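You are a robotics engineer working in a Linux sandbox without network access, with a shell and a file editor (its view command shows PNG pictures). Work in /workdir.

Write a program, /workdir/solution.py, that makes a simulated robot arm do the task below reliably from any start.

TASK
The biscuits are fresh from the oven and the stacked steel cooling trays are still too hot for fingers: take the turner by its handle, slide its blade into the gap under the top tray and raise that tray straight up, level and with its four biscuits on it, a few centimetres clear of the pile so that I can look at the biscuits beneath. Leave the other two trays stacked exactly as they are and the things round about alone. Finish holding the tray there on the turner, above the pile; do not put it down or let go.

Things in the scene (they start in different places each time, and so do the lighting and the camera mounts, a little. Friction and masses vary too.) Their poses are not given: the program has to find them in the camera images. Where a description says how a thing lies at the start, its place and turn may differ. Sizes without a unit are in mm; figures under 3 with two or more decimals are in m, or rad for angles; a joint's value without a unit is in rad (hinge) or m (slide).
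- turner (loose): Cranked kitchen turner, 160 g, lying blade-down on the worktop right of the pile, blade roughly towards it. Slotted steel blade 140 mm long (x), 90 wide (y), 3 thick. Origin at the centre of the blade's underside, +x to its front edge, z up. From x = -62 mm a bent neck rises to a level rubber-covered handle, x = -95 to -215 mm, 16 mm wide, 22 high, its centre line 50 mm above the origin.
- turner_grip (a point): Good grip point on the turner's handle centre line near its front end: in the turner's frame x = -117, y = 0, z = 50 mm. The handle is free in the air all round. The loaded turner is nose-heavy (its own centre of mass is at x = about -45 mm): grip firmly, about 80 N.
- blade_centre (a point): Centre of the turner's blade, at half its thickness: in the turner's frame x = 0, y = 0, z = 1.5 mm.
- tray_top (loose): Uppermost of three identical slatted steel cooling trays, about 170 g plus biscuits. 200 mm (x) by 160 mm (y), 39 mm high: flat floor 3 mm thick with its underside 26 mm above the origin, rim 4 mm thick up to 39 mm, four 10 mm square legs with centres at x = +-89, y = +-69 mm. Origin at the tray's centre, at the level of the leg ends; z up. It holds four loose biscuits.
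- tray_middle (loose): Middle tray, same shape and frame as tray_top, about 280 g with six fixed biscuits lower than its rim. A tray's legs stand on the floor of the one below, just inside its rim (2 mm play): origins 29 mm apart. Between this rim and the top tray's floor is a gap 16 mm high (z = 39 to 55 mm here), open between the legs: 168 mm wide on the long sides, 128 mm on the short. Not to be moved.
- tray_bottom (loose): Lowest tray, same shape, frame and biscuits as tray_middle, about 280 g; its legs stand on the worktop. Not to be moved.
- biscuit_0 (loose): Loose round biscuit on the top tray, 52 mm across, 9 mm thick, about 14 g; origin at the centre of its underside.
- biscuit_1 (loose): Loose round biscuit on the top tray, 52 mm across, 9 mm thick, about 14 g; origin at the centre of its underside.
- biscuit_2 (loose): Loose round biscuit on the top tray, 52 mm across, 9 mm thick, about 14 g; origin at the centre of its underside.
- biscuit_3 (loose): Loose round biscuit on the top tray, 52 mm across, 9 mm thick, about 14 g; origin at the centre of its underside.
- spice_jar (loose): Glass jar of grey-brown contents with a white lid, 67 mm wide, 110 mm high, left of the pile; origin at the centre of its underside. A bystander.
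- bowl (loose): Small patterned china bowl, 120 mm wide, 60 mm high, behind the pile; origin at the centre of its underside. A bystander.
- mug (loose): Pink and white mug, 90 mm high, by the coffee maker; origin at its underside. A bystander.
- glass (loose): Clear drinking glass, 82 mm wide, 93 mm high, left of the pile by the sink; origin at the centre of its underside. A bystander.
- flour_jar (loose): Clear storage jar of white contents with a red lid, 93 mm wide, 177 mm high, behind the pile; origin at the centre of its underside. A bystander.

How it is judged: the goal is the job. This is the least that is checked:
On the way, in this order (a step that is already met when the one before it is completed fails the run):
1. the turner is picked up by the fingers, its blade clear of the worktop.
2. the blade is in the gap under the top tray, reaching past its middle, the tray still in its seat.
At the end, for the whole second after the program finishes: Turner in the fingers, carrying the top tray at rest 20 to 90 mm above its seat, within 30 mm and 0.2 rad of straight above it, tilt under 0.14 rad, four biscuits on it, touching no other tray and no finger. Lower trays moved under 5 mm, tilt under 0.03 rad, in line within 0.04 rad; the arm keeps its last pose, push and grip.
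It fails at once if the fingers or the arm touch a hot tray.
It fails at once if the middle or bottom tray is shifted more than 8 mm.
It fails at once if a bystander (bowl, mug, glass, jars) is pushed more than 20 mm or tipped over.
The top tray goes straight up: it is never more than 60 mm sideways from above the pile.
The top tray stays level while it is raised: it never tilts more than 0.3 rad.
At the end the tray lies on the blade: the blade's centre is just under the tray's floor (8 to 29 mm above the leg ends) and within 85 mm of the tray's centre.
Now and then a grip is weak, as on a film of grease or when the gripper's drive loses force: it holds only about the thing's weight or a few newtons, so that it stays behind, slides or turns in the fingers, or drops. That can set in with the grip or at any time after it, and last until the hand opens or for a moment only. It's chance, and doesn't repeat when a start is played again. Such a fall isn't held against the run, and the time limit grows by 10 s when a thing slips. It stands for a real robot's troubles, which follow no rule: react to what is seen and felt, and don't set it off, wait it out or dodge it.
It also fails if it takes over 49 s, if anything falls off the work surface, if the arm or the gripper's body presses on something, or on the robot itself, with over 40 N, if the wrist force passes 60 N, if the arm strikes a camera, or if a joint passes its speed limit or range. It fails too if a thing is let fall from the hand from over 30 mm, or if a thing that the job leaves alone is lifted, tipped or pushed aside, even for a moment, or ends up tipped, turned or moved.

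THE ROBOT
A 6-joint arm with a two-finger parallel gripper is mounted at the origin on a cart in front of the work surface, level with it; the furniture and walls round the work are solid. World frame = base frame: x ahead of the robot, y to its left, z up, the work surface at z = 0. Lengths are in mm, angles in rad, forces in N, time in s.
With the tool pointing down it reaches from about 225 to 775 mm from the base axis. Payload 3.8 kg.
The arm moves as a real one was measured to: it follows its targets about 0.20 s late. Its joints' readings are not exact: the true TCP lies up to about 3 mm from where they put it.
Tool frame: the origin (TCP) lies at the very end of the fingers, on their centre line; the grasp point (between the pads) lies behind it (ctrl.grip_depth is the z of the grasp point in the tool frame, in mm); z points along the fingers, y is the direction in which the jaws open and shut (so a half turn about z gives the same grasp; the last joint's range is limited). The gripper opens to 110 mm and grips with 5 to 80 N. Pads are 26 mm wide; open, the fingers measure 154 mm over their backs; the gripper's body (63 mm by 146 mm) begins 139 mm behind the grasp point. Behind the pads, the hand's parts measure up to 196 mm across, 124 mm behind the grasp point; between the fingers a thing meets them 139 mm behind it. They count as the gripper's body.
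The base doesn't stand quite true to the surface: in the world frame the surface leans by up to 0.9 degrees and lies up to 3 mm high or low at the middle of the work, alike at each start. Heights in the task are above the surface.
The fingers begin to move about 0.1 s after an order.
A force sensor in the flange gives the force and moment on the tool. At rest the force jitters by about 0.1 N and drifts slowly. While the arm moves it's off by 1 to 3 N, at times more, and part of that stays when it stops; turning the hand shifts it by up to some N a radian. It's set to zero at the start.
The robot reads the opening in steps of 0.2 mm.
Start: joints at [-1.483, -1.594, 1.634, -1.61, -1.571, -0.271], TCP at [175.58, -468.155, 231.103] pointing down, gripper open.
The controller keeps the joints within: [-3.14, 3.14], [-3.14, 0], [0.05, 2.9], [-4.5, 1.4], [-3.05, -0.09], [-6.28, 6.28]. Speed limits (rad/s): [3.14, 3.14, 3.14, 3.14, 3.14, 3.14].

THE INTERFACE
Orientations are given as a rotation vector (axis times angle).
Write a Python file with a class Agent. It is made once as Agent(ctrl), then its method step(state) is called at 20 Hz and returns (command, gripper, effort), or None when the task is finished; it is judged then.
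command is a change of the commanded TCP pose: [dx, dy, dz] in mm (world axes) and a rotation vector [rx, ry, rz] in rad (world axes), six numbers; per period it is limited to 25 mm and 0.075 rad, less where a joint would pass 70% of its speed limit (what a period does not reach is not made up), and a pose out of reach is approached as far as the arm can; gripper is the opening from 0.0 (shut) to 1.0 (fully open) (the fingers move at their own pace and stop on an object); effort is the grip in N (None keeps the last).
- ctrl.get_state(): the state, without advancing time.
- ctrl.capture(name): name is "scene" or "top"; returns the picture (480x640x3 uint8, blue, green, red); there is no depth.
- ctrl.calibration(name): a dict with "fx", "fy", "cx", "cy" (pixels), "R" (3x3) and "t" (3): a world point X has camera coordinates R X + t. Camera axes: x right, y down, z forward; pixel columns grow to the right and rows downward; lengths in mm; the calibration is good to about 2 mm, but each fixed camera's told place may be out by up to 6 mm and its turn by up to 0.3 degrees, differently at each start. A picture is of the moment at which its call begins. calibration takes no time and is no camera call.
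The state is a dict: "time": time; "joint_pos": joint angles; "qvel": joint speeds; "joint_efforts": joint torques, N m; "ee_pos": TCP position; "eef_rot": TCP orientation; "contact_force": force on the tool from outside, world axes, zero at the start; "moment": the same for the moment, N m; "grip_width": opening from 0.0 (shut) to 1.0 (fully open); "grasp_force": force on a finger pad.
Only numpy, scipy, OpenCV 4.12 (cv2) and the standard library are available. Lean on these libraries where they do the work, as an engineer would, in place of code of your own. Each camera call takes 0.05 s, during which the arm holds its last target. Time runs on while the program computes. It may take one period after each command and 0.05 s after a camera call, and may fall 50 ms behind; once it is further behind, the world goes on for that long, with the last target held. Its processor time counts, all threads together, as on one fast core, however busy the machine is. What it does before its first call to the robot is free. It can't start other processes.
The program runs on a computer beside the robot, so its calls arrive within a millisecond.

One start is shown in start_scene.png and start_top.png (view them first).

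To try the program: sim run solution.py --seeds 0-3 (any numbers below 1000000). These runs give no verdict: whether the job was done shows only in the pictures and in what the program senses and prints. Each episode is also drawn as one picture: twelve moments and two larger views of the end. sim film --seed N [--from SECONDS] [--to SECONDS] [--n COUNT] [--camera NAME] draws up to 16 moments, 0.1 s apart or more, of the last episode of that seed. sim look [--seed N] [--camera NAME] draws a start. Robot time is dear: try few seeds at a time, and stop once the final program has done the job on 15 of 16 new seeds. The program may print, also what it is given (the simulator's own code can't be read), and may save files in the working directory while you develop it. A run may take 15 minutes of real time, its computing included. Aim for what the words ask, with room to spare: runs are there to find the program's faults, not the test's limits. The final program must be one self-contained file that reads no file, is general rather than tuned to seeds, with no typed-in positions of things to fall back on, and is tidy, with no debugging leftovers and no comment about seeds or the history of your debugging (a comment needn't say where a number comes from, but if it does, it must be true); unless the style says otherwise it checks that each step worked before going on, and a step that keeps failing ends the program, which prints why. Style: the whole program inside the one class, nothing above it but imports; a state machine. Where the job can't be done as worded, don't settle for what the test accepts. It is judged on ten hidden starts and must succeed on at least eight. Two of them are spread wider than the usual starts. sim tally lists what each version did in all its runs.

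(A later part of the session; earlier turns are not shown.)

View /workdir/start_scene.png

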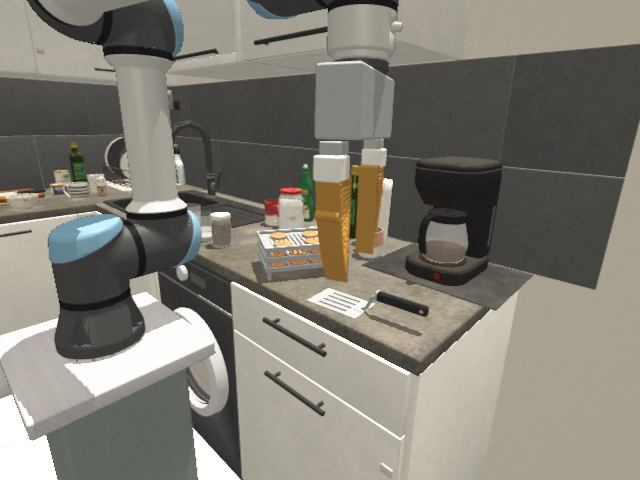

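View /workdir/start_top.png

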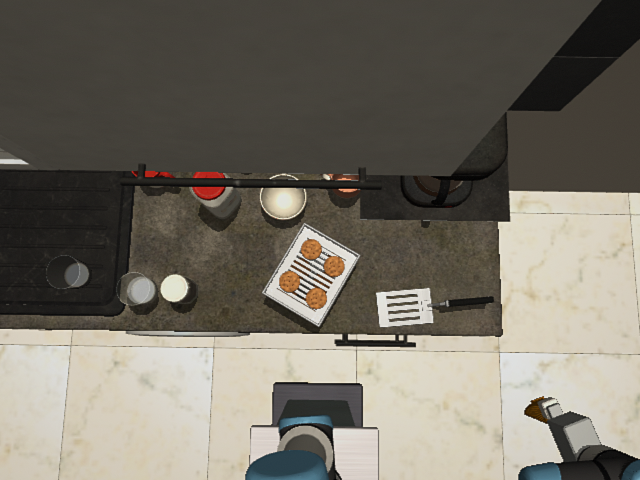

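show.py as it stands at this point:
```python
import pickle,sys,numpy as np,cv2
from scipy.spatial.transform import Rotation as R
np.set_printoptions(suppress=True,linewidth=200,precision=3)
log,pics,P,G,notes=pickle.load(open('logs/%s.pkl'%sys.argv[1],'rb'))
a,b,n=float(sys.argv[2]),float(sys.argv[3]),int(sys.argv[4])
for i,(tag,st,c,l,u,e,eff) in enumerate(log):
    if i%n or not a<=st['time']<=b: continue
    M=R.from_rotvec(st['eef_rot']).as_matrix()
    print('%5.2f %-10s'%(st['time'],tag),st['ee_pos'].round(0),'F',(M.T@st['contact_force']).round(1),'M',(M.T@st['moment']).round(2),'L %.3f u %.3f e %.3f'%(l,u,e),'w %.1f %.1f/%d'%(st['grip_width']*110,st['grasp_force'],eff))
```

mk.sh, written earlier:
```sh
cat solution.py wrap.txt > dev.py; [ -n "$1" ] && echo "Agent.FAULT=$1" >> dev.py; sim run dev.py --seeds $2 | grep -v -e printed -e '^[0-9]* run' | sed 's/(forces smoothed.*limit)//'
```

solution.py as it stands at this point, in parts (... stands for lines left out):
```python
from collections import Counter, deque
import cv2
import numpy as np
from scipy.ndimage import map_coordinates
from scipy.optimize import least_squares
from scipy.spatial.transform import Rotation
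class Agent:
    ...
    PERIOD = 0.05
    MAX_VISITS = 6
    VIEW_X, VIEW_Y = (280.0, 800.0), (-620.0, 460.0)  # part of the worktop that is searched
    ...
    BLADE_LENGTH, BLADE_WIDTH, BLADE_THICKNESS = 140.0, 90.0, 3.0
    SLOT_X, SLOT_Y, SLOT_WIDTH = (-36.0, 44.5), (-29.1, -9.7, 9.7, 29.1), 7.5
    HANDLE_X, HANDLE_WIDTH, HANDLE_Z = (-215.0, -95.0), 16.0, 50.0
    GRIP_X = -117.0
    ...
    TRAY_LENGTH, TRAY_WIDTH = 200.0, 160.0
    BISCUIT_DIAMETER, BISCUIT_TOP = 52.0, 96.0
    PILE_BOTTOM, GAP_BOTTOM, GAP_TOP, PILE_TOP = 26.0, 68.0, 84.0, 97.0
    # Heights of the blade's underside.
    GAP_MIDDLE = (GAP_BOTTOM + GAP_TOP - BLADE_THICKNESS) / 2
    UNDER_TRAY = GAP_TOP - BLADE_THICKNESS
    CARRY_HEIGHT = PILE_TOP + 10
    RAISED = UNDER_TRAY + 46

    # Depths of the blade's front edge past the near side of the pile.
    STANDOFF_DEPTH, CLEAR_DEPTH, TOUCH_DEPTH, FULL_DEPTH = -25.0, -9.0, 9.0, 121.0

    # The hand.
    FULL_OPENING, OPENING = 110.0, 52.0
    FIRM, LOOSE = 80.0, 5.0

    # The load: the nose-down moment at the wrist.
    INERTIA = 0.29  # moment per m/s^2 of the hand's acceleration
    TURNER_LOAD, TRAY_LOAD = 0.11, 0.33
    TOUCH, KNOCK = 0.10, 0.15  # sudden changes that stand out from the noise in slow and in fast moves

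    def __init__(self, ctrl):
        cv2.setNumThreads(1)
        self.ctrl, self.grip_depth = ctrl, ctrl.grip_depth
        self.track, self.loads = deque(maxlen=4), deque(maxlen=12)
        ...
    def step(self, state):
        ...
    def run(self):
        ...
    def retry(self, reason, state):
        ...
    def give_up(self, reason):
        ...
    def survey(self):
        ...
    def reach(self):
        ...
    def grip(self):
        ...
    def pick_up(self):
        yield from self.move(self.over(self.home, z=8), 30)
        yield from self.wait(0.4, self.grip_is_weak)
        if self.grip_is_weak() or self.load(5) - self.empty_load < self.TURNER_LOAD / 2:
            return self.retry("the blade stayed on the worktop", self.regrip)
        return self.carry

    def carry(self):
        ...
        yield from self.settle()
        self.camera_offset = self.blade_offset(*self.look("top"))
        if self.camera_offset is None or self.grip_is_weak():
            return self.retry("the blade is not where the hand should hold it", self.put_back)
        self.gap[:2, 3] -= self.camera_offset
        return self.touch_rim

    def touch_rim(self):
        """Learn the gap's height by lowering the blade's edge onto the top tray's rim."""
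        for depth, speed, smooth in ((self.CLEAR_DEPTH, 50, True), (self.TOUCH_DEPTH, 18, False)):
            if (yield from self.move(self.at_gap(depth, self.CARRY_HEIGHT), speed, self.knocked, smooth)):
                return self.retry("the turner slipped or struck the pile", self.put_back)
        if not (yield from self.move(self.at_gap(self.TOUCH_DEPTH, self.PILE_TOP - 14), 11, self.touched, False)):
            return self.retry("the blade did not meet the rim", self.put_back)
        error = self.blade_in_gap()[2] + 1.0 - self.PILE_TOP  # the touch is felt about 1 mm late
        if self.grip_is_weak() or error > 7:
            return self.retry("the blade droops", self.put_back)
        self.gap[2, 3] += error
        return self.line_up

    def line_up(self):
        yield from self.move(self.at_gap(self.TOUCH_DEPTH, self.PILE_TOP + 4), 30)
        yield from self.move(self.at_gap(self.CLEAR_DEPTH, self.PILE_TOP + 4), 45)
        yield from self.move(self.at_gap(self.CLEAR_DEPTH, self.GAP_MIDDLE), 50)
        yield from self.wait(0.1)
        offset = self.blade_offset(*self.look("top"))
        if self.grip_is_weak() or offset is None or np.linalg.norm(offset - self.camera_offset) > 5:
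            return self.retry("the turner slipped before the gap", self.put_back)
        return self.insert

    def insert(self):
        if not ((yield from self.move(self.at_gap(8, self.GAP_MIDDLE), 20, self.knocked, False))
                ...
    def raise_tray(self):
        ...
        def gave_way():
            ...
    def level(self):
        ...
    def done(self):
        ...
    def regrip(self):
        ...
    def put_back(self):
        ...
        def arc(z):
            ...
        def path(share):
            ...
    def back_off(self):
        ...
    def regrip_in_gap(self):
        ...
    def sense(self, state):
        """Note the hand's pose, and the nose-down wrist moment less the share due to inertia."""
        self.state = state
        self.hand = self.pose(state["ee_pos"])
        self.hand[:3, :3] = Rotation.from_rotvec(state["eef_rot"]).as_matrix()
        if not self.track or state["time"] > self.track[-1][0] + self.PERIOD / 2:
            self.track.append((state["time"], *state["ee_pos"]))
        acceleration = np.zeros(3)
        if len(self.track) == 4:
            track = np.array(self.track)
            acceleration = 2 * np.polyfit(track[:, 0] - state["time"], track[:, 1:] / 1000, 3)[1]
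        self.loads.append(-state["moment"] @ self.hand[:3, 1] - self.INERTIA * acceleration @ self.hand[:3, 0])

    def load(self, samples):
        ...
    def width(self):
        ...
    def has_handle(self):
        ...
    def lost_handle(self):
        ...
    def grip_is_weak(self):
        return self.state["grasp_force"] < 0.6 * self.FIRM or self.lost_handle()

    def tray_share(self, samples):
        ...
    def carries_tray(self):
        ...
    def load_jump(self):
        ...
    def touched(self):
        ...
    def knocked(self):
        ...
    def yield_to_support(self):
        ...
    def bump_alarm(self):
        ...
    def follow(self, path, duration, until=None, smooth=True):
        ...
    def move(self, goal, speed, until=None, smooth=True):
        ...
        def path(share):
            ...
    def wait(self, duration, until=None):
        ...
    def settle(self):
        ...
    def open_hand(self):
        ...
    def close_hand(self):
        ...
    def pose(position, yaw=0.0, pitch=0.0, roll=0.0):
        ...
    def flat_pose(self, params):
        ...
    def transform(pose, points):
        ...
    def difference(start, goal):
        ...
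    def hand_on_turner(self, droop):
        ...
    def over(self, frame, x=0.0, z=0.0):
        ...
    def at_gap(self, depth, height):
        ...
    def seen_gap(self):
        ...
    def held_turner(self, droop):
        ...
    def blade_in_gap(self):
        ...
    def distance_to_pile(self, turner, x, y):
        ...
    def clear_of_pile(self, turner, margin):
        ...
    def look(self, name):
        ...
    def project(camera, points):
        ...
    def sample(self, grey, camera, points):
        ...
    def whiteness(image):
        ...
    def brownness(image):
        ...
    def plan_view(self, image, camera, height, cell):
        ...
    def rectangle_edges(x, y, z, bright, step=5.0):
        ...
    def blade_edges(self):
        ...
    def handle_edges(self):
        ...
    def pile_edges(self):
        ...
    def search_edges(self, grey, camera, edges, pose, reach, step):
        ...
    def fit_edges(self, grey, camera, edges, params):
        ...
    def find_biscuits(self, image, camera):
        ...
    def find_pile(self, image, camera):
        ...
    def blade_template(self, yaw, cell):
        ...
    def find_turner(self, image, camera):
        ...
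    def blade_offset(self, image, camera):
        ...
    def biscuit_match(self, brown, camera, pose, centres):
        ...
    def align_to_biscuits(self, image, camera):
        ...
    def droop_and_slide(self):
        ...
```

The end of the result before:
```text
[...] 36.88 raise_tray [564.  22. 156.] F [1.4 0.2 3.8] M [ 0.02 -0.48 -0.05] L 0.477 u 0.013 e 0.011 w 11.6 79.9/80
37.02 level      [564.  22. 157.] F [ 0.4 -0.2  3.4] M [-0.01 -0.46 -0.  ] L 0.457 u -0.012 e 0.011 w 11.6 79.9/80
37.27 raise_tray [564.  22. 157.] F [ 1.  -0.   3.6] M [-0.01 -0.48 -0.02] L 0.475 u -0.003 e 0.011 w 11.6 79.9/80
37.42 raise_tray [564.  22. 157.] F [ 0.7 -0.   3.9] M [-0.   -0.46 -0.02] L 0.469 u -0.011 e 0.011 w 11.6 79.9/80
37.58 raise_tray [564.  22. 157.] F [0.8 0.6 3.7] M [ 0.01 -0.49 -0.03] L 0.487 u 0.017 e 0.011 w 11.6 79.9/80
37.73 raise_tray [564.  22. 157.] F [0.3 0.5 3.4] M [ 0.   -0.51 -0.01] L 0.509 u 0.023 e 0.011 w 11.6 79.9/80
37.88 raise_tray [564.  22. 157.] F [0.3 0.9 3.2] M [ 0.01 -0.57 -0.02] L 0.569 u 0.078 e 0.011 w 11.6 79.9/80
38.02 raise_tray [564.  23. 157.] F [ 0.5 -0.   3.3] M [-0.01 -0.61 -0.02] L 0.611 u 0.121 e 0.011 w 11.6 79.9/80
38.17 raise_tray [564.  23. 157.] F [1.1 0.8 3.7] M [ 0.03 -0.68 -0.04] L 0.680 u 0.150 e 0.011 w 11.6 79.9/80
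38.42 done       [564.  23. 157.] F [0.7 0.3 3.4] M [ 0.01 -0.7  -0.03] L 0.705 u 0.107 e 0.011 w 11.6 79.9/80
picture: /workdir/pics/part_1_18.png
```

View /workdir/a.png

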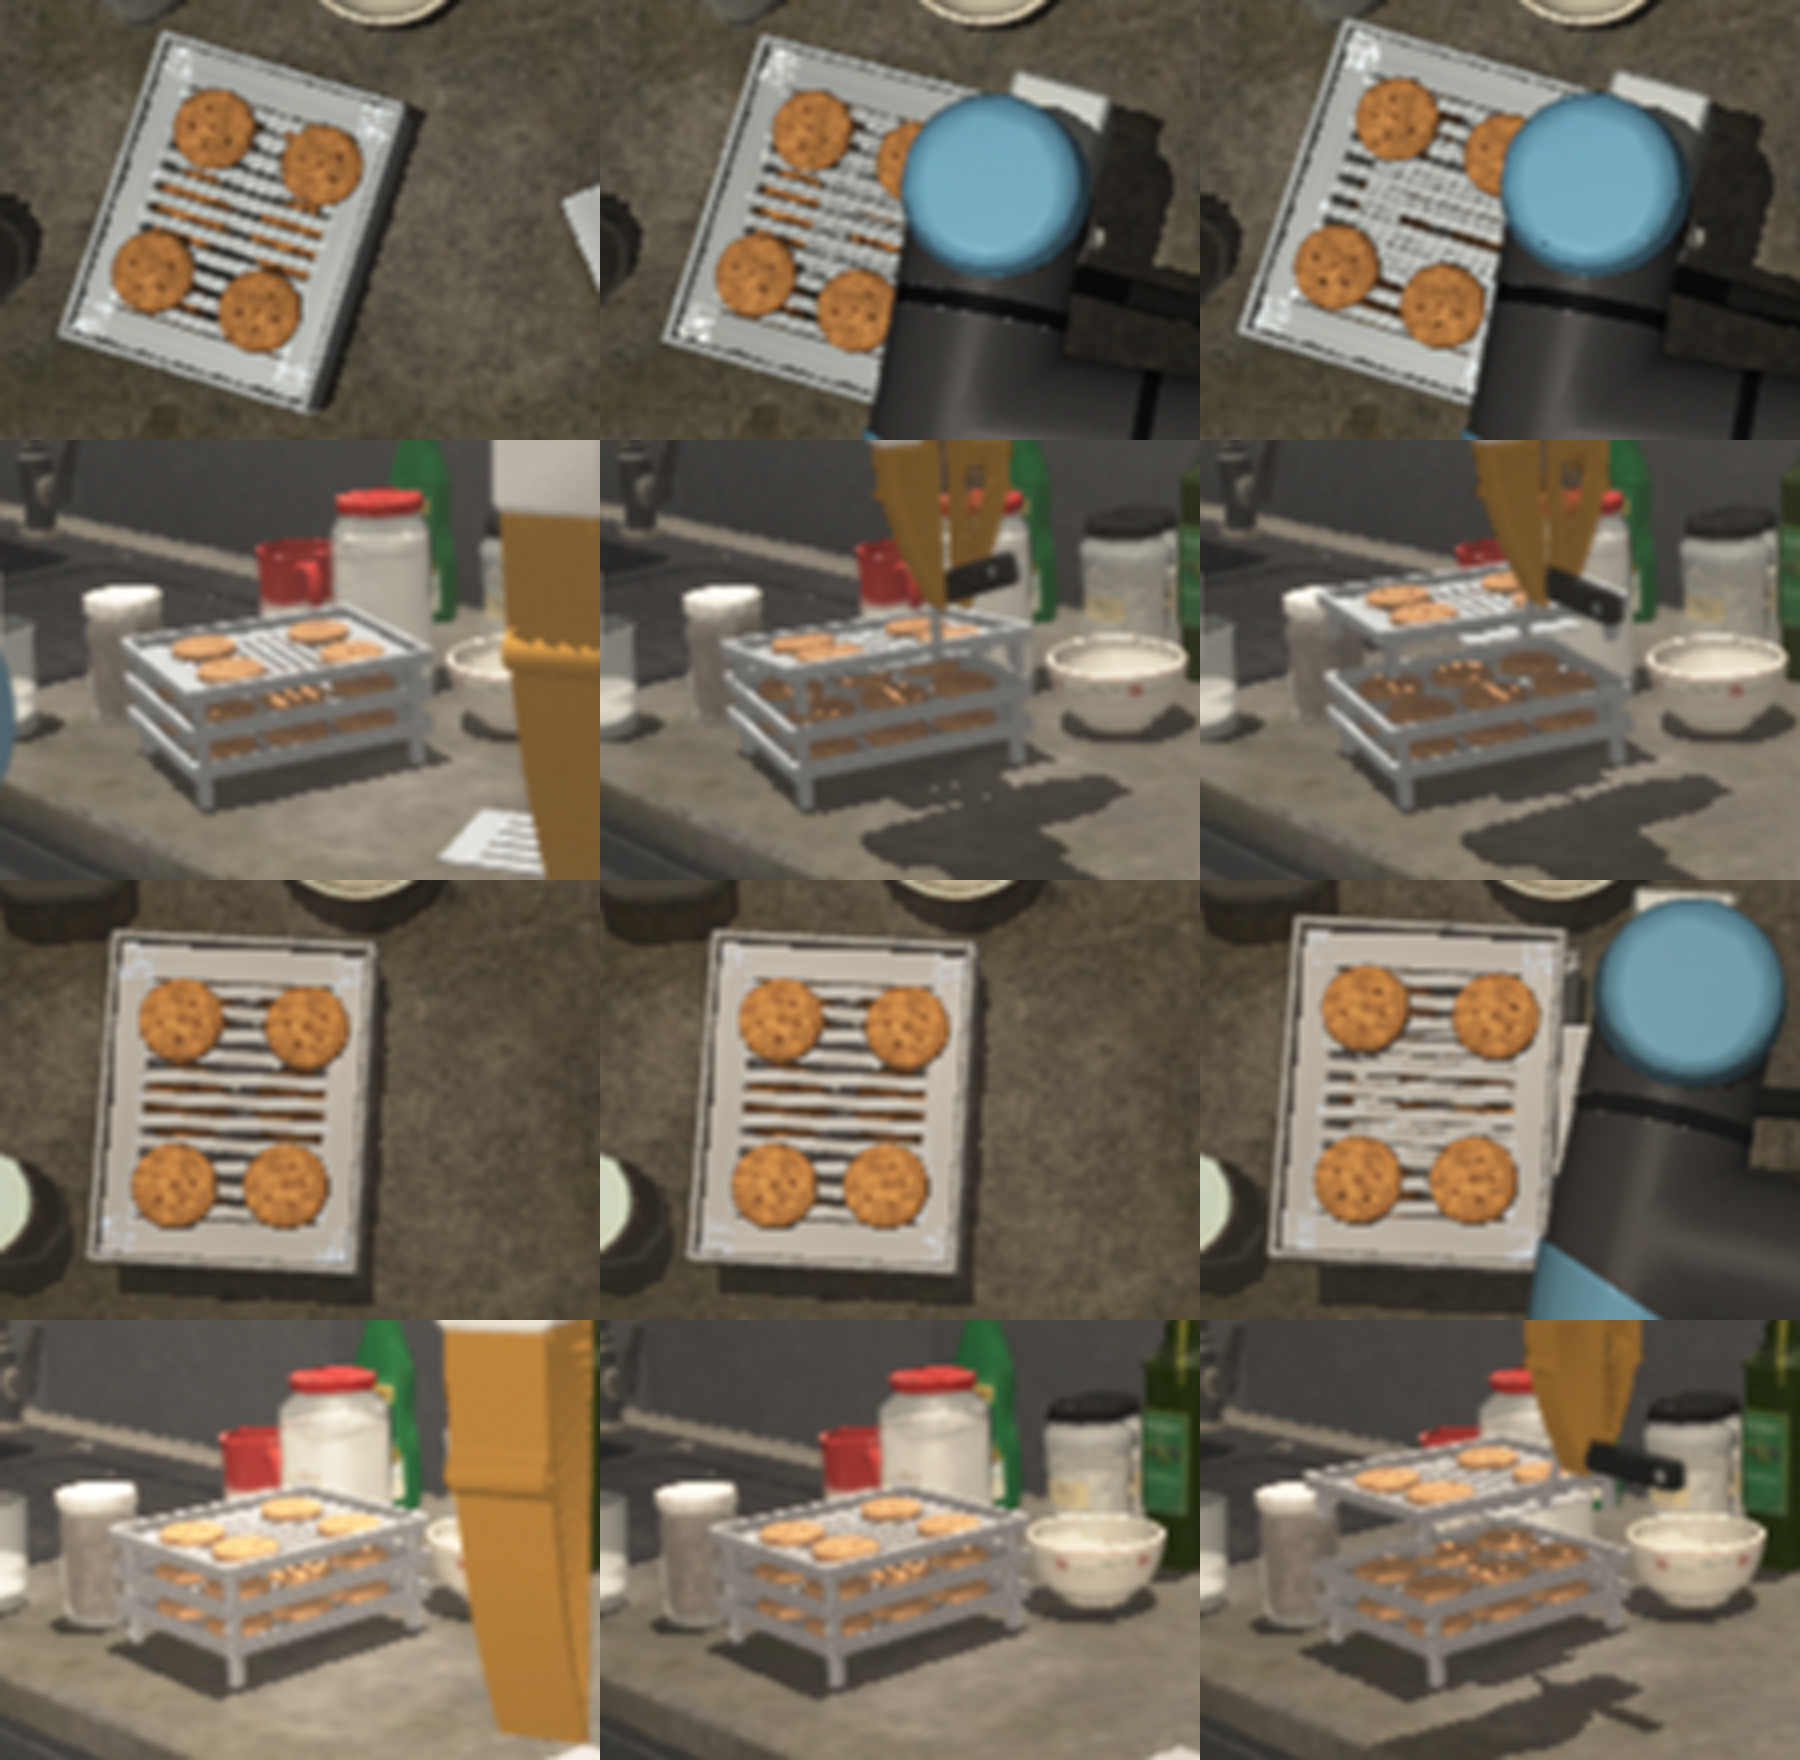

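```bash
cd /workdir; python3 - <<'E'
exec(open('ed.py').read())
rep('["grasp_force"] < 0.6','["grasp_force"] < 0.9')
rep("self.TURNER_LOAD / 2","self.TURNER_LOAD / 4")
rep("-25.0, -9.0, 9.0, 121.0","-25.0, -9.0, 17.0, 121.0")
between("    def touch_rim(self)","        yield from self.move(self.at_gap(self.CLEAR_DEPTH, self.GAP_MIDDLE)",'''    def touch_rim(self):
        """Learn the gap's height by lowering the blade's edge onto the top tray's rim."""
        above = self.at_gap(self.TOUCH_DEPTH, self.CARRY_HEIGHT)
        if ((yield from self.move(self.at_gap(self.CLEAR_DEPTH, self.CARRY_HEIGHT), 50, self.knocked))
                or (yield from self.move(above, 21, self.knocked, smooth=False))):
            return self.retry("the turner slipped or struck the pile", self.put_back)
        yield from self.wait(0.15)
        # Drawing back on the way down makes the rim's friction add to the moment, not cancel it.
        felt = yield from self.move(self.at_gap(3, self.PILE_TOP - 10), 13, self.touched, smooth=False)
        error = self.blade_in_gap()[2] + 1.0 - self.PILE_TOP  # the touch is felt about 1 mm late
        if not felt or self.grip_is_weak() or error > 7:
            yield from self.move(self.at_gap(self.blade_in_gap()[0], self.CARRY_HEIGHT), 30)
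            return self.retry("the blade did not meet the rim as it should", self.put_back)
        self.gap[2, 3] += error
        return self.line_up

    def line_up(self):
        yield from self.move(self.at_gap(self.blade_in_gap()[0] - 2, self.PILE_TOP + 4), 30)
        yield from self.move(self.at_gap(self.CLEAR_DEPTH, self.PILE_TOP + 4), 45)
''')
rep('''        self.loads.append(-state["moment"] @ self.hand[:3, 1] - self.INERTIA * acceleration @ self.hand[:3, 0])''','''        own = self.INERTIA * (acceleration + (0, 0, self.GRAVITY)) @ self.hand[:3, 0]
        self.loads.append(-state["moment"] @ self.hand[:3, 1] - own)''')
rep("less the share due to inertia","less that of the hand's own mass")
rep("    INERTIA = 0.29  # moment per m/s^2 of the hand's acceleration\n","    INERTIA, GRAVITY = 0.29, 9.81  # moment per m/s^2 along the blade; m/s^2\n")
save()
E
sim tally | tail -6; sh mk.sh "" 17; sh mk.sh "('raise_tray',1.9,0.07,15.6)" 21;  sh mk.sh "('line_up',0.9,99,15.6)" 22; sh mk.sh "('touch_rim',0.1,0.5,24)" 23
```

```text
version 5, dev.py: 8 runs, on seeds 5-12; peak wrist force 5 N, highest fall 0 mm, largest shift of a thing to be left alone 0 mm
version 6, dev.py: 2 runs, on seeds 16-17; peak wrist force 4 N, highest fall 0 mm, largest shift of a thing to be left alone 0 mm
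version 7, dev.py: 1 runs, on seeds 18; peak wrist force 4 N, highest fall 16 mm, largest shift of a thing to be left alone 0 mm
version 8, dev.py: 1 runs, on seeds 19; peak wrist force 4 N, highest fall 0 mm, largest shift of a thing to be left alone 0 mm
version 9, dev.py: 1 runs, on seeds 20; peak wrist force 4 N, highest fall 0 mm, largest shift of a thing to be left alone 0 mm
The program as it stands hasn't run.
seed 17: ran (19.93 s, 0.23 s of it while the program computed)
  peaks : {'wrist_N': 4.06, 'joint_speed': 0.35}
    3.7 s: the blade stayed on the worktop; next: regrip
    offset [-4.3  0.6] 0.99 1.0
    offset [-4.4 -0.1] 0.97 1.0
    gap dz 2.9 home [ 506. -232.] pile [570. 168.]
    offset [-4.4 -0.1] 0.95 1.0
    seen [0.05 0.  ]
    17.4 s: the tray is 0.05 rad and 0 mm out; next: raise_tray
    seen [0.05 0.  ]
    18.6 s: holding the top tray above the pile
    log 5704_1676 load 0.40
seed 17 drawn, picture: /workdir/pics/film_38_17.png
seed 21: ran (23.12 s, 0.22 s of it while the program computed)
  peaks : {'wrist_N': 9.17, 'joint_speed': 0.31}
    offset [3.2 0.2] 0.88 1.0
    offset [3.1 1.3] 0.82 1.0
    gap dz 1.3 home [ 523. -241.] pile [503. 243.]
    offset [3.3 1.1] 0.79 1.0
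    16.1 s: FORCED WEAK
    16.2 s: the turner gave way under the tray; next: regrip_in_gap
    seen [0.01 3.  ]
    21.8 s: holding the top tray above the pile
    log 5032_2434 load 0.25
seed 21 drawn, picture: /workdir/pics/film_39_21.png
seed 22: ran (34.32 s, 0.32 s of it while the program computed)
  peaks : {'wrist_N': 4.07, 'joint_speed': 0.27}
    offset [-0.8 -0.2] 0.94 1.0
    offset [-0.6  0.4] 1.0 1.0
    gap dz 0.3 home [ 589. -101.] pile [539. 109.]
    10.5 s: FORCED WEAK
    offset None 0.59 0.28
    10.9 s: the turner slipped before the gap; next: put_back
    offset [-0.8 -0.3] 0.94 1.0
    offset [-0.6  0.3] 1.0 1.0
    gap dz 0.3 home [ 590. -110.] pile [539. 109.]
    offset [-0.4 -0.2] 0.99 1.0
    seen [0.01 0.  ]
    33.0 s: holding the top tray above the pile
    log 5386_1089 load 0.33
seed 22 drawn, picture: /workdir/pics/film_40_22.png
seed 23: ran (29.17 s, 0.33 s of it while the program computed)
  peaks : {'wrist_N': 3.97, 'joint_speed': 0.49}
    offset [0.1 0.1] 0.99 1.0
    offset [ 2.6 -0.5] 0.99 1.0
    7.1 s: FORCED WEAK
    7.2 s: the turner slipped or struck the pile; next: put_back
    14.1 s: the blade stayed on the worktop; next: regrip
    offset [ 2.1 -1.5] 0.99 1.0
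    offset [ 1.9 -1.6] 0.99 1.0
    gap dz 1.4 home [518.  -7.] pile [607. 148.]
    offset [ 2.  -1.9] 0.99 1.0
    seen [0.05 3.  ]
    26.7 s: the tray is 0.05 rad and 3 mm out; next: raise_tray
    seen [0.05 0.  ]
    27.9 s: holding the top tray above the pile
    log 6066_1477 load 0.38
seed 23 drawn, picture: /workdir/pics/film_41_23.png
```

```bash
cd /workdir; sim tally | tail -6; python3 show.py 5032_2434 16 19.6 2;python3 show.py 5704_1676 9 12.5 2; sim film --seed 23 --from 7 --to 10 --n 12; sim film --seed 22 --from 10.4 --to 15 --n 12
```

View /workdir/pics/film_41_23.png

```text
version 9, dev.py: 1 runs, on seeds 20; peak wrist force 4 N, highest fall 0 mm, largest shift of a thing to be left alone 0 mm
version 10, dev.py: 1 runs, on seeds 17; peak wrist force 4 N, highest fall 0 mm, largest shift of a thing to be left alone 0 mm
version 11, dev.py: 1 runs, on seeds 21; peak wrist force 9 N, highest fall 22 mm, largest shift of a thing to be left alone 0 mm
version 12, dev.py: 1 runs, on seeds 22; peak wrist force 4 N, highest fall 0 mm, largest shift of a thing to be left alone 0 mm
version 13, dev.py: 1 runs, on seeds 23; peak wrist force 4 N, highest fall 75 mm, largest shift of a thing to be left alone 0 mm
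The program as it stands hasn't run.
16.07 raise_tray [494.  96. 157.] F [0.5 1.2 3.6] M [ 0.04 -0.37 -0.03] L 0.377 u -0.003 e 0.014 w 13.2 79.4/80
16.17 raise_tray [494.  96. 158.] F [0.5 1.7 3.4] M [ 0.04 -0.4  -0.05] L 0.395 u 0.012 e 0.014 w 13.2 79.4/80
16.37 regrip_in_gap [494.  96. 159.] F [-0.4  1.6  2.8] M [ 0.06 -0.23 -0.07] L 0.261 u -0.226 e 0.014 w 13.4 80.0/80
16.47 regrip_in_gap [494.  96. 159.] F [-0.1  1.2  2.7] M [ 0.02 -0.19 -0.05] L 0.198 u -0.185 e 0.014 w 13.4 80.0/80
16.57 regrip_in_gap [494.  96. 159.] F [-0.7  0.9  2.5] M [ 0.01 -0.24 -0.05] L 0.231 u -0.143 e 0.014 w 13.4 80.0/80
16.67 regrip_in_gap [494.  96. 158.] F [-0.1  1.1  2.1] M [ 0.04 -0.24 -0.03] L 0.235 u -0.084 e 0.014 w 13.4 80.0/80
16.77 regrip_in_gap [494.  96. 156.] F [-0.5  0.7  1.7] M [ 0.03 -0.27 -0.02] L 0.273 u 0.045 e 0.014 w 13.4 80.0/80
16.87 regrip_in_gap [494.  96. 154.] F [-0.4 -0.   0.9] M [ 0.05 -0.26 -0.02] L 0.253 u 0.030 e 0.014 w 13.4 80.0/80
16.97 regrip_in_gap [494.  96. 151.] F [0.  1.1 2. ] M [ 0.03 -0.26 -0.03] L 0.263 u 0.031 e 0.014 w 13.4 80.0/80
17.07 regrip_in_gap [494.  96. 148.] F [0.1 0.6 1.6] M [ 0.04 -0.26 -0.02] L 0.255 u 0.022 e 0.014 w 13.4 80.0/80
17.17 regrip_in_gap [494.  96. 144.] F [-0.9  1.1  0.2] M [ 0.05 -0.27 -0.02] L 0.278 u 0.013 e 0.014 w 13.4 80.0/80
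17.27 regrip_in_gap [494.  96. 140.] F [-2.7  0.5 -4.5] M [ 0.16 -0.14 -0.06] L 0.144 u -0.092 e 0.014 w 13.4 80.0/80
17.37 regrip_in_gap [495.  96. 136.] F [-3.3 -0.1 -9.1] M [ 0.25  0.14 -0.11] L -0.145 u -0.368 e 0.014 w 13.2 80.0/80
17.47 regrip_in_gap [494.  96. 132.] F [0.2 1.6 0.7] M [ 0.05 -0.08 -0.  ] L 0.071 u -0.293 e 0.014 w 15.4 5.0/5
17.57 regrip_in_gap [494.  96. 127.] F [-0.3  1.5  0. ] M [ 0.02 -0.08 -0.02] L 0.086 u -0.145 e 0.014 w 15.4 5.0/5
17.67 regrip_in_gap [494.  96. 123.] F [-0.5  1.6  0.1] M [ 0.06 -0.09 -0.03] L 0.089 u -0.019 e 0.014 w 15.4 5.0/5
17.77 regrip_in_gap [494.  96. 119.] F [-1.3  0.8 -0.3] M [ 0.04 -0.08 -0.02] L 0.079 u 0.012 e 0.014 w 15.4 5.0/5
17.87 regrip_in_gap [494.  96. 115.] F [-0.1  0.2  0. ] M [ 0.01 -0.08  0.01] L 0.086 u -0.002 e 0.014 w 15.4 5.0/5
17.97 regrip_in_gap [494.  96. 111.] F [-1.2  1.2 -0.2] M [ 0.03 -0.04 -0.05] L 0.044 u -0.038 e 0.014 w 15.4 5.0/5
18.07 regrip_in_gap [494.  96. 108.] F [-0.4  1.5 -0.6] M [ 0.03 -0.07 -0.03] L 0.070 u -0.016 e 0.014 w 15.4 5.0/5
18.17 regrip_in_gap [494.  96. 106.] F [-0.2  0.2 -0.5] M [ 0.03 -0.07 -0.01] L 0.077 u -0.017 e 0.014 w 15.4 5.0/5
18.27 regrip_in_gap [494.  96. 104.] F [-0.9  0.5 -0.5] M [ 0.03 -0.06 -0.03] L 0.061 u 0.000 e 0.014 w 15.4 5.0/5
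18.37 regrip_in_gap [494.  96. 103.] F [-1.4  0.5 -0.3] M [ 0.02 -0.06 -0.02] L 0.060 u -0.007 e 0.014 w 15.4 5.0/5
18.47 regrip_in_gap [494.  96. 102.] F [-1.3  0.7 -0.7] M [-0.02 -0.03 -0.02] L 0.029 u -0.029 e 0.014 w 13.2 80.0/80
18.57 regrip_in_gap [494.  96. 102.] F [-1.2  0.9 -0.5] M [ 0.06  0.01 -0.06] L -0.009 u -0.059 e 0.014 w 22.5 0.0/80
18.67 regrip_in_gap [494.  96. 102.] F [-0.8  1.  -0.6] M [ 0.06 -0.02 -0.04] L 0.028 u -0.038 e 0.014 w 47.3 0.0/80
18.77 regrip_in_gap [494.  96. 102.] F [-1.1  1.  -0.7] M [ 0.07 -0.01 -0.04] L 0.012 u -0.043 e 0.014 w 51.4 0.0/80
18.87 regrip_in_gap [494.  96. 102.] F [-0.9  0.7 -0.9] M [ 0.06 -0.02 -0.05] L 0.023 u -0.010 e 0.014 w 51.9 0.0/80
18.97 regrip_in_gap [494.  96. 101.] F [-0.5  0.9 -0.8] M [ 0.06 -0.02 -0.05] L 0.018 u -0.009 e 0.015 w 42.8 0.0/80
19.07 regrip_in_gap [494.  96. 101.] F [-1.1  0.7 -1.6] M [-0.03 -0.07 -0.04] L 0.069 u 0.024 e 0.015 w 13.2 80.0/80
19.17 regrip_in_gap [494.  96. 101.] F [-1.1  0.5 -1.8] M [ 0.09 -0.09 -0.06] L 0.078 u 0.088 e 0.015 w 13.2 80.0/80
19.27 raise_tray [494.  96. 101.] F [-1.5  0.5 -2.1] M [ 0.11 -0.11 -0.06] L 0.110 u 0.088 e 0.015 w 13.2 80.0/80
19.37 raise_tray [494.  96. 101.] F [-0.9  0.7 -1.7] M [ 0.05 -0.02 -0.05] L 0.016 u 0.025 e 0.015 w 13.2 80.0/80
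19.47 raise_tray [494.  96. 101.] F [-0.5  1.6  0.5] M [-0.   -0.01 -0.03] L 0.018 u -0.099 e 0.015 w 13.2 80.0/80
19.57 raise_tray [494.  96. 102.] F [-0.3  1.3  1.3] M [ 0.06 -0.14 -0.06] L 0.142 u 0.038 e 0.015 w 13.2 80.0/80
 9.03 touch_rim  [ 556. -103.  138.] F [-1.2  1.5  1.6] M [ 0.05 -0.09  0.01] L 0.084 u -0.012 e 0.001 w 11.6 80.0/80
 9.13 touch_rim  [ 557. -101.  138.] F [-0.2  1.3  0.5] M [-0.   -0.11 -0.01] L 0.112 u 0.004 e 0.001 w 11.6 80.0/80
 9.23 touch_rim  [557. -99. 138.] F [1.4 0.6 0.6] M [-0.01 -0.2  -0.05] L 0.203 u 0.052 e 0.001 w 11.6 80.0/80
 9.33 touch_rim  [557. -97. 138.] F [0.1 1.  0.9] M [ 0.01 -0.12 -0.  ] L 0.121 u 0.015 e 0.001 w 11.6 80.0/80
 9.43 touch_rim  [557. -95. 138.] F [-0.4  0.7  0.7] M [ 0.03 -0.13 -0.01] L 0.130 u 0.006 e 0.001 w 11.6 80.0/80
 9.53 touch_rim  [557. -93. 138.] F [-0.2  0.5  1.4] M [ 0.01 -0.14 -0.02] L 0.134 u 0.000 e 0.001 w 11.6 80.0/80
 9.63 touch_rim  [557. -91. 138.] F [-0.4  0.1  1.9] M [ 0.03 -0.1   0.01] L 0.103 u -0.016 e 0.001 w 11.6 80.0/80
 9.73 touch_rim  [557. -89. 138.] F [-0.6  0.4  2.1] M [ 0.06 -0.07  0.04] L 0.074 u -0.061 e 0.001 w 11.6 80.0/80
 9.83 touch_rim  [558. -87. 138.] F [-1.2  1.   1.4] M [ 0.04 -0.09  0.03] L 0.088 u -0.027 e 0.001 w 11.6 80.0/80
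 9.93 touch_rim  [558. -85. 138.] F [-0.3  0.6  0.6] M [-0.   -0.11  0.01] L 0.106 u -0.010 e 0.001 w 11.6 80.0/80
10.03 touch_rim  [558. -83. 138.] F [ 0.1 -0.1  0. ] M [-0.02 -0.1   0.02] L 0.145 u 0.034 e 0.001 w 11.6 80.0/80
10.13 touch_rim  [558. -82. 138.] F [0.2 0.5 0.4] M [ 0.01 -0.1  -0.02] L 0.126 u 0.024 e 0.001 w 11.6 80.0/80
10.23 touch_rim  [558. -82. 137.] F [0.  0.6 0.3] M [-0.01 -0.12 -0.  ] L 0.145 u 0.024 e 0.001 w 11.6 80.0/80
10.33 touch_rim  [558. -83. 137.] F [0.5 0.6 0.1] M [ 0.01 -0.15 -0.02] L 0.166 u 0.024 e 0.001 w 11.6 80.0/80
10.43 touch_rim  [558. -83. 136.] F [0.2 0.7 0.2] M [-0.   -0.13 -0.01] L 0.134 u 0.017 e 0.001 w 11.6 80.0/80
10.53 touch_rim  [558. -84. 135.] F [-0.8  0.9  0.7] M [ 0.01 -0.1   0.02] L 0.105 u -0.012 e 0.001 w 11.6 80.0/80
10.63 touch_rim  [558. -85. 134.] F [-0.3  0.4  0.9] M [-0.01 -0.12  0.01] L 0.121 u -0.020 e 0.001 w 11.6 80.0/80
10.73 touch_rim  [558. -85. 133.] F [0.3 0.6 0.7] M [-0.   -0.13 -0.03] L 0.130 u -0.001 e 0.001 w 11.6 80.0/80
10.83 touch_rim  [558. -86. 132.] F [-0.1  0.7  0.6] M [ 0.03 -0.08 -0.01] L 0.075 u -0.008 e 0.001 w 11.6 80.0/80
10.93 touch_rim  [558. -87. 131.] F [0.1 0.6 0.8] M [ 0.05 -0.01  0.01] L 0.011 u -0.099 e 0.001 w 11.6 80.0/80
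11.03 line_up    [558. -88. 129.] F [ 0.6  1.1 -0.2] M [ 0.01 -0.01 -0.01] L 0.014 u -0.111 e 0.001 w 11.6 80.0/80
11.13 line_up    [557. -88. 129.] F [0.9 1.7 0.6] M [ 0.06  0.02 -0.02] L -0.038 u -0.135 e 0.001 w 11.6 80.0/80
11.23 line_up    [557. -89. 130.] F [0.3 0.3 0.7] M [ 0.02 -0.06 -0.03] L 0.067 u -0.020 e 0.001 w 11.6 80.0/80
11.33 line_up    [557. -89. 133.] F [0.4 1.3 1.1] M [ 0.04 -0.14 -0.03] L 0.144 u 0.119 e 0.001 w 11.6 80.0/80
11.43 line_up    [557. -90. 134.] F [-0.4  1.1  1.6] M [ 0.08 -0.03 -0.  ] L 0.109 u 0.086 e 0.001 w 11.6 80.0/80
11.53 line_up    [557. -93. 135.] F [1.1 1.1 1.5] M [ 0.04 -0.1  -0.03] L 0.160 u 0.129 e 0.001 w 11.6 80.0/80
11.63 line_up    [557. -98. 135.] F [-0.9  0.2  1.6] M [ 0.05 -0.12 -0.01] L 0.125 u 0.081 e 0.001 w 11.6 80.0/80
11.73 line_up    [ 557. -103.  135.] F [-0.6  1.1  0.6] M [ 0.05 -0.2  -0.02] L 0.140 u 0.024 e 0.001 w 11.6 80.0/80
11.83 line_up    [ 556. -106.  135.] F [-0.6  1.6  0.8] M [ 0.03 -0.17 -0.01] L 0.107 u -0.006 e 0.001 w 11.6 80.0/80
11.93 line_up    [ 556. -107.  132.] F [ 0.9  0.9 -0.2] M [ 0.01 -0.17 -0.03] L 0.154 u 0.014 e 0.001 w 11.6 80.0/80
12.03 line_up    [ 556. -107.  128.] F [-0.3  0.9 -0.9] M [-0.01 -0.14 -0.03] L 0.144 u 0.011 e 0.001 w 11.6 80.0/80
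12.13 line_up    [ 556. -108.  122.] F [0.1 1.8 0.8] M [-0.02 -0.14 -0.01] L 0.143 u 0.001 e 0.001 w 11.6 80.0/80
12.23 line_up    [ 556. -108.  116.] F [0.  1.  0.7] M [-0.   -0.13 -0.01] L 0.124 u -0.004 e 0.001 w 11.6 80.0/80
12.33 insert     [ 556. -108.  112.] F [-0.   1.6  0.7] M [-0.01 -0.14 -0.02] L 0.144 u -0.006 e 0.001 w 11.6 80.0/80
12.48 insert     [ 556. -107.  109.] F [1. 0. 1.] M [ 0.01 -0.19 -0.05] L 0.170 u 0.014 e 0.001 w 11.6 80.0/80
picture: /workdir/pics/part_2_23.png
picture: /workdir/pics/part_3_22.png
```

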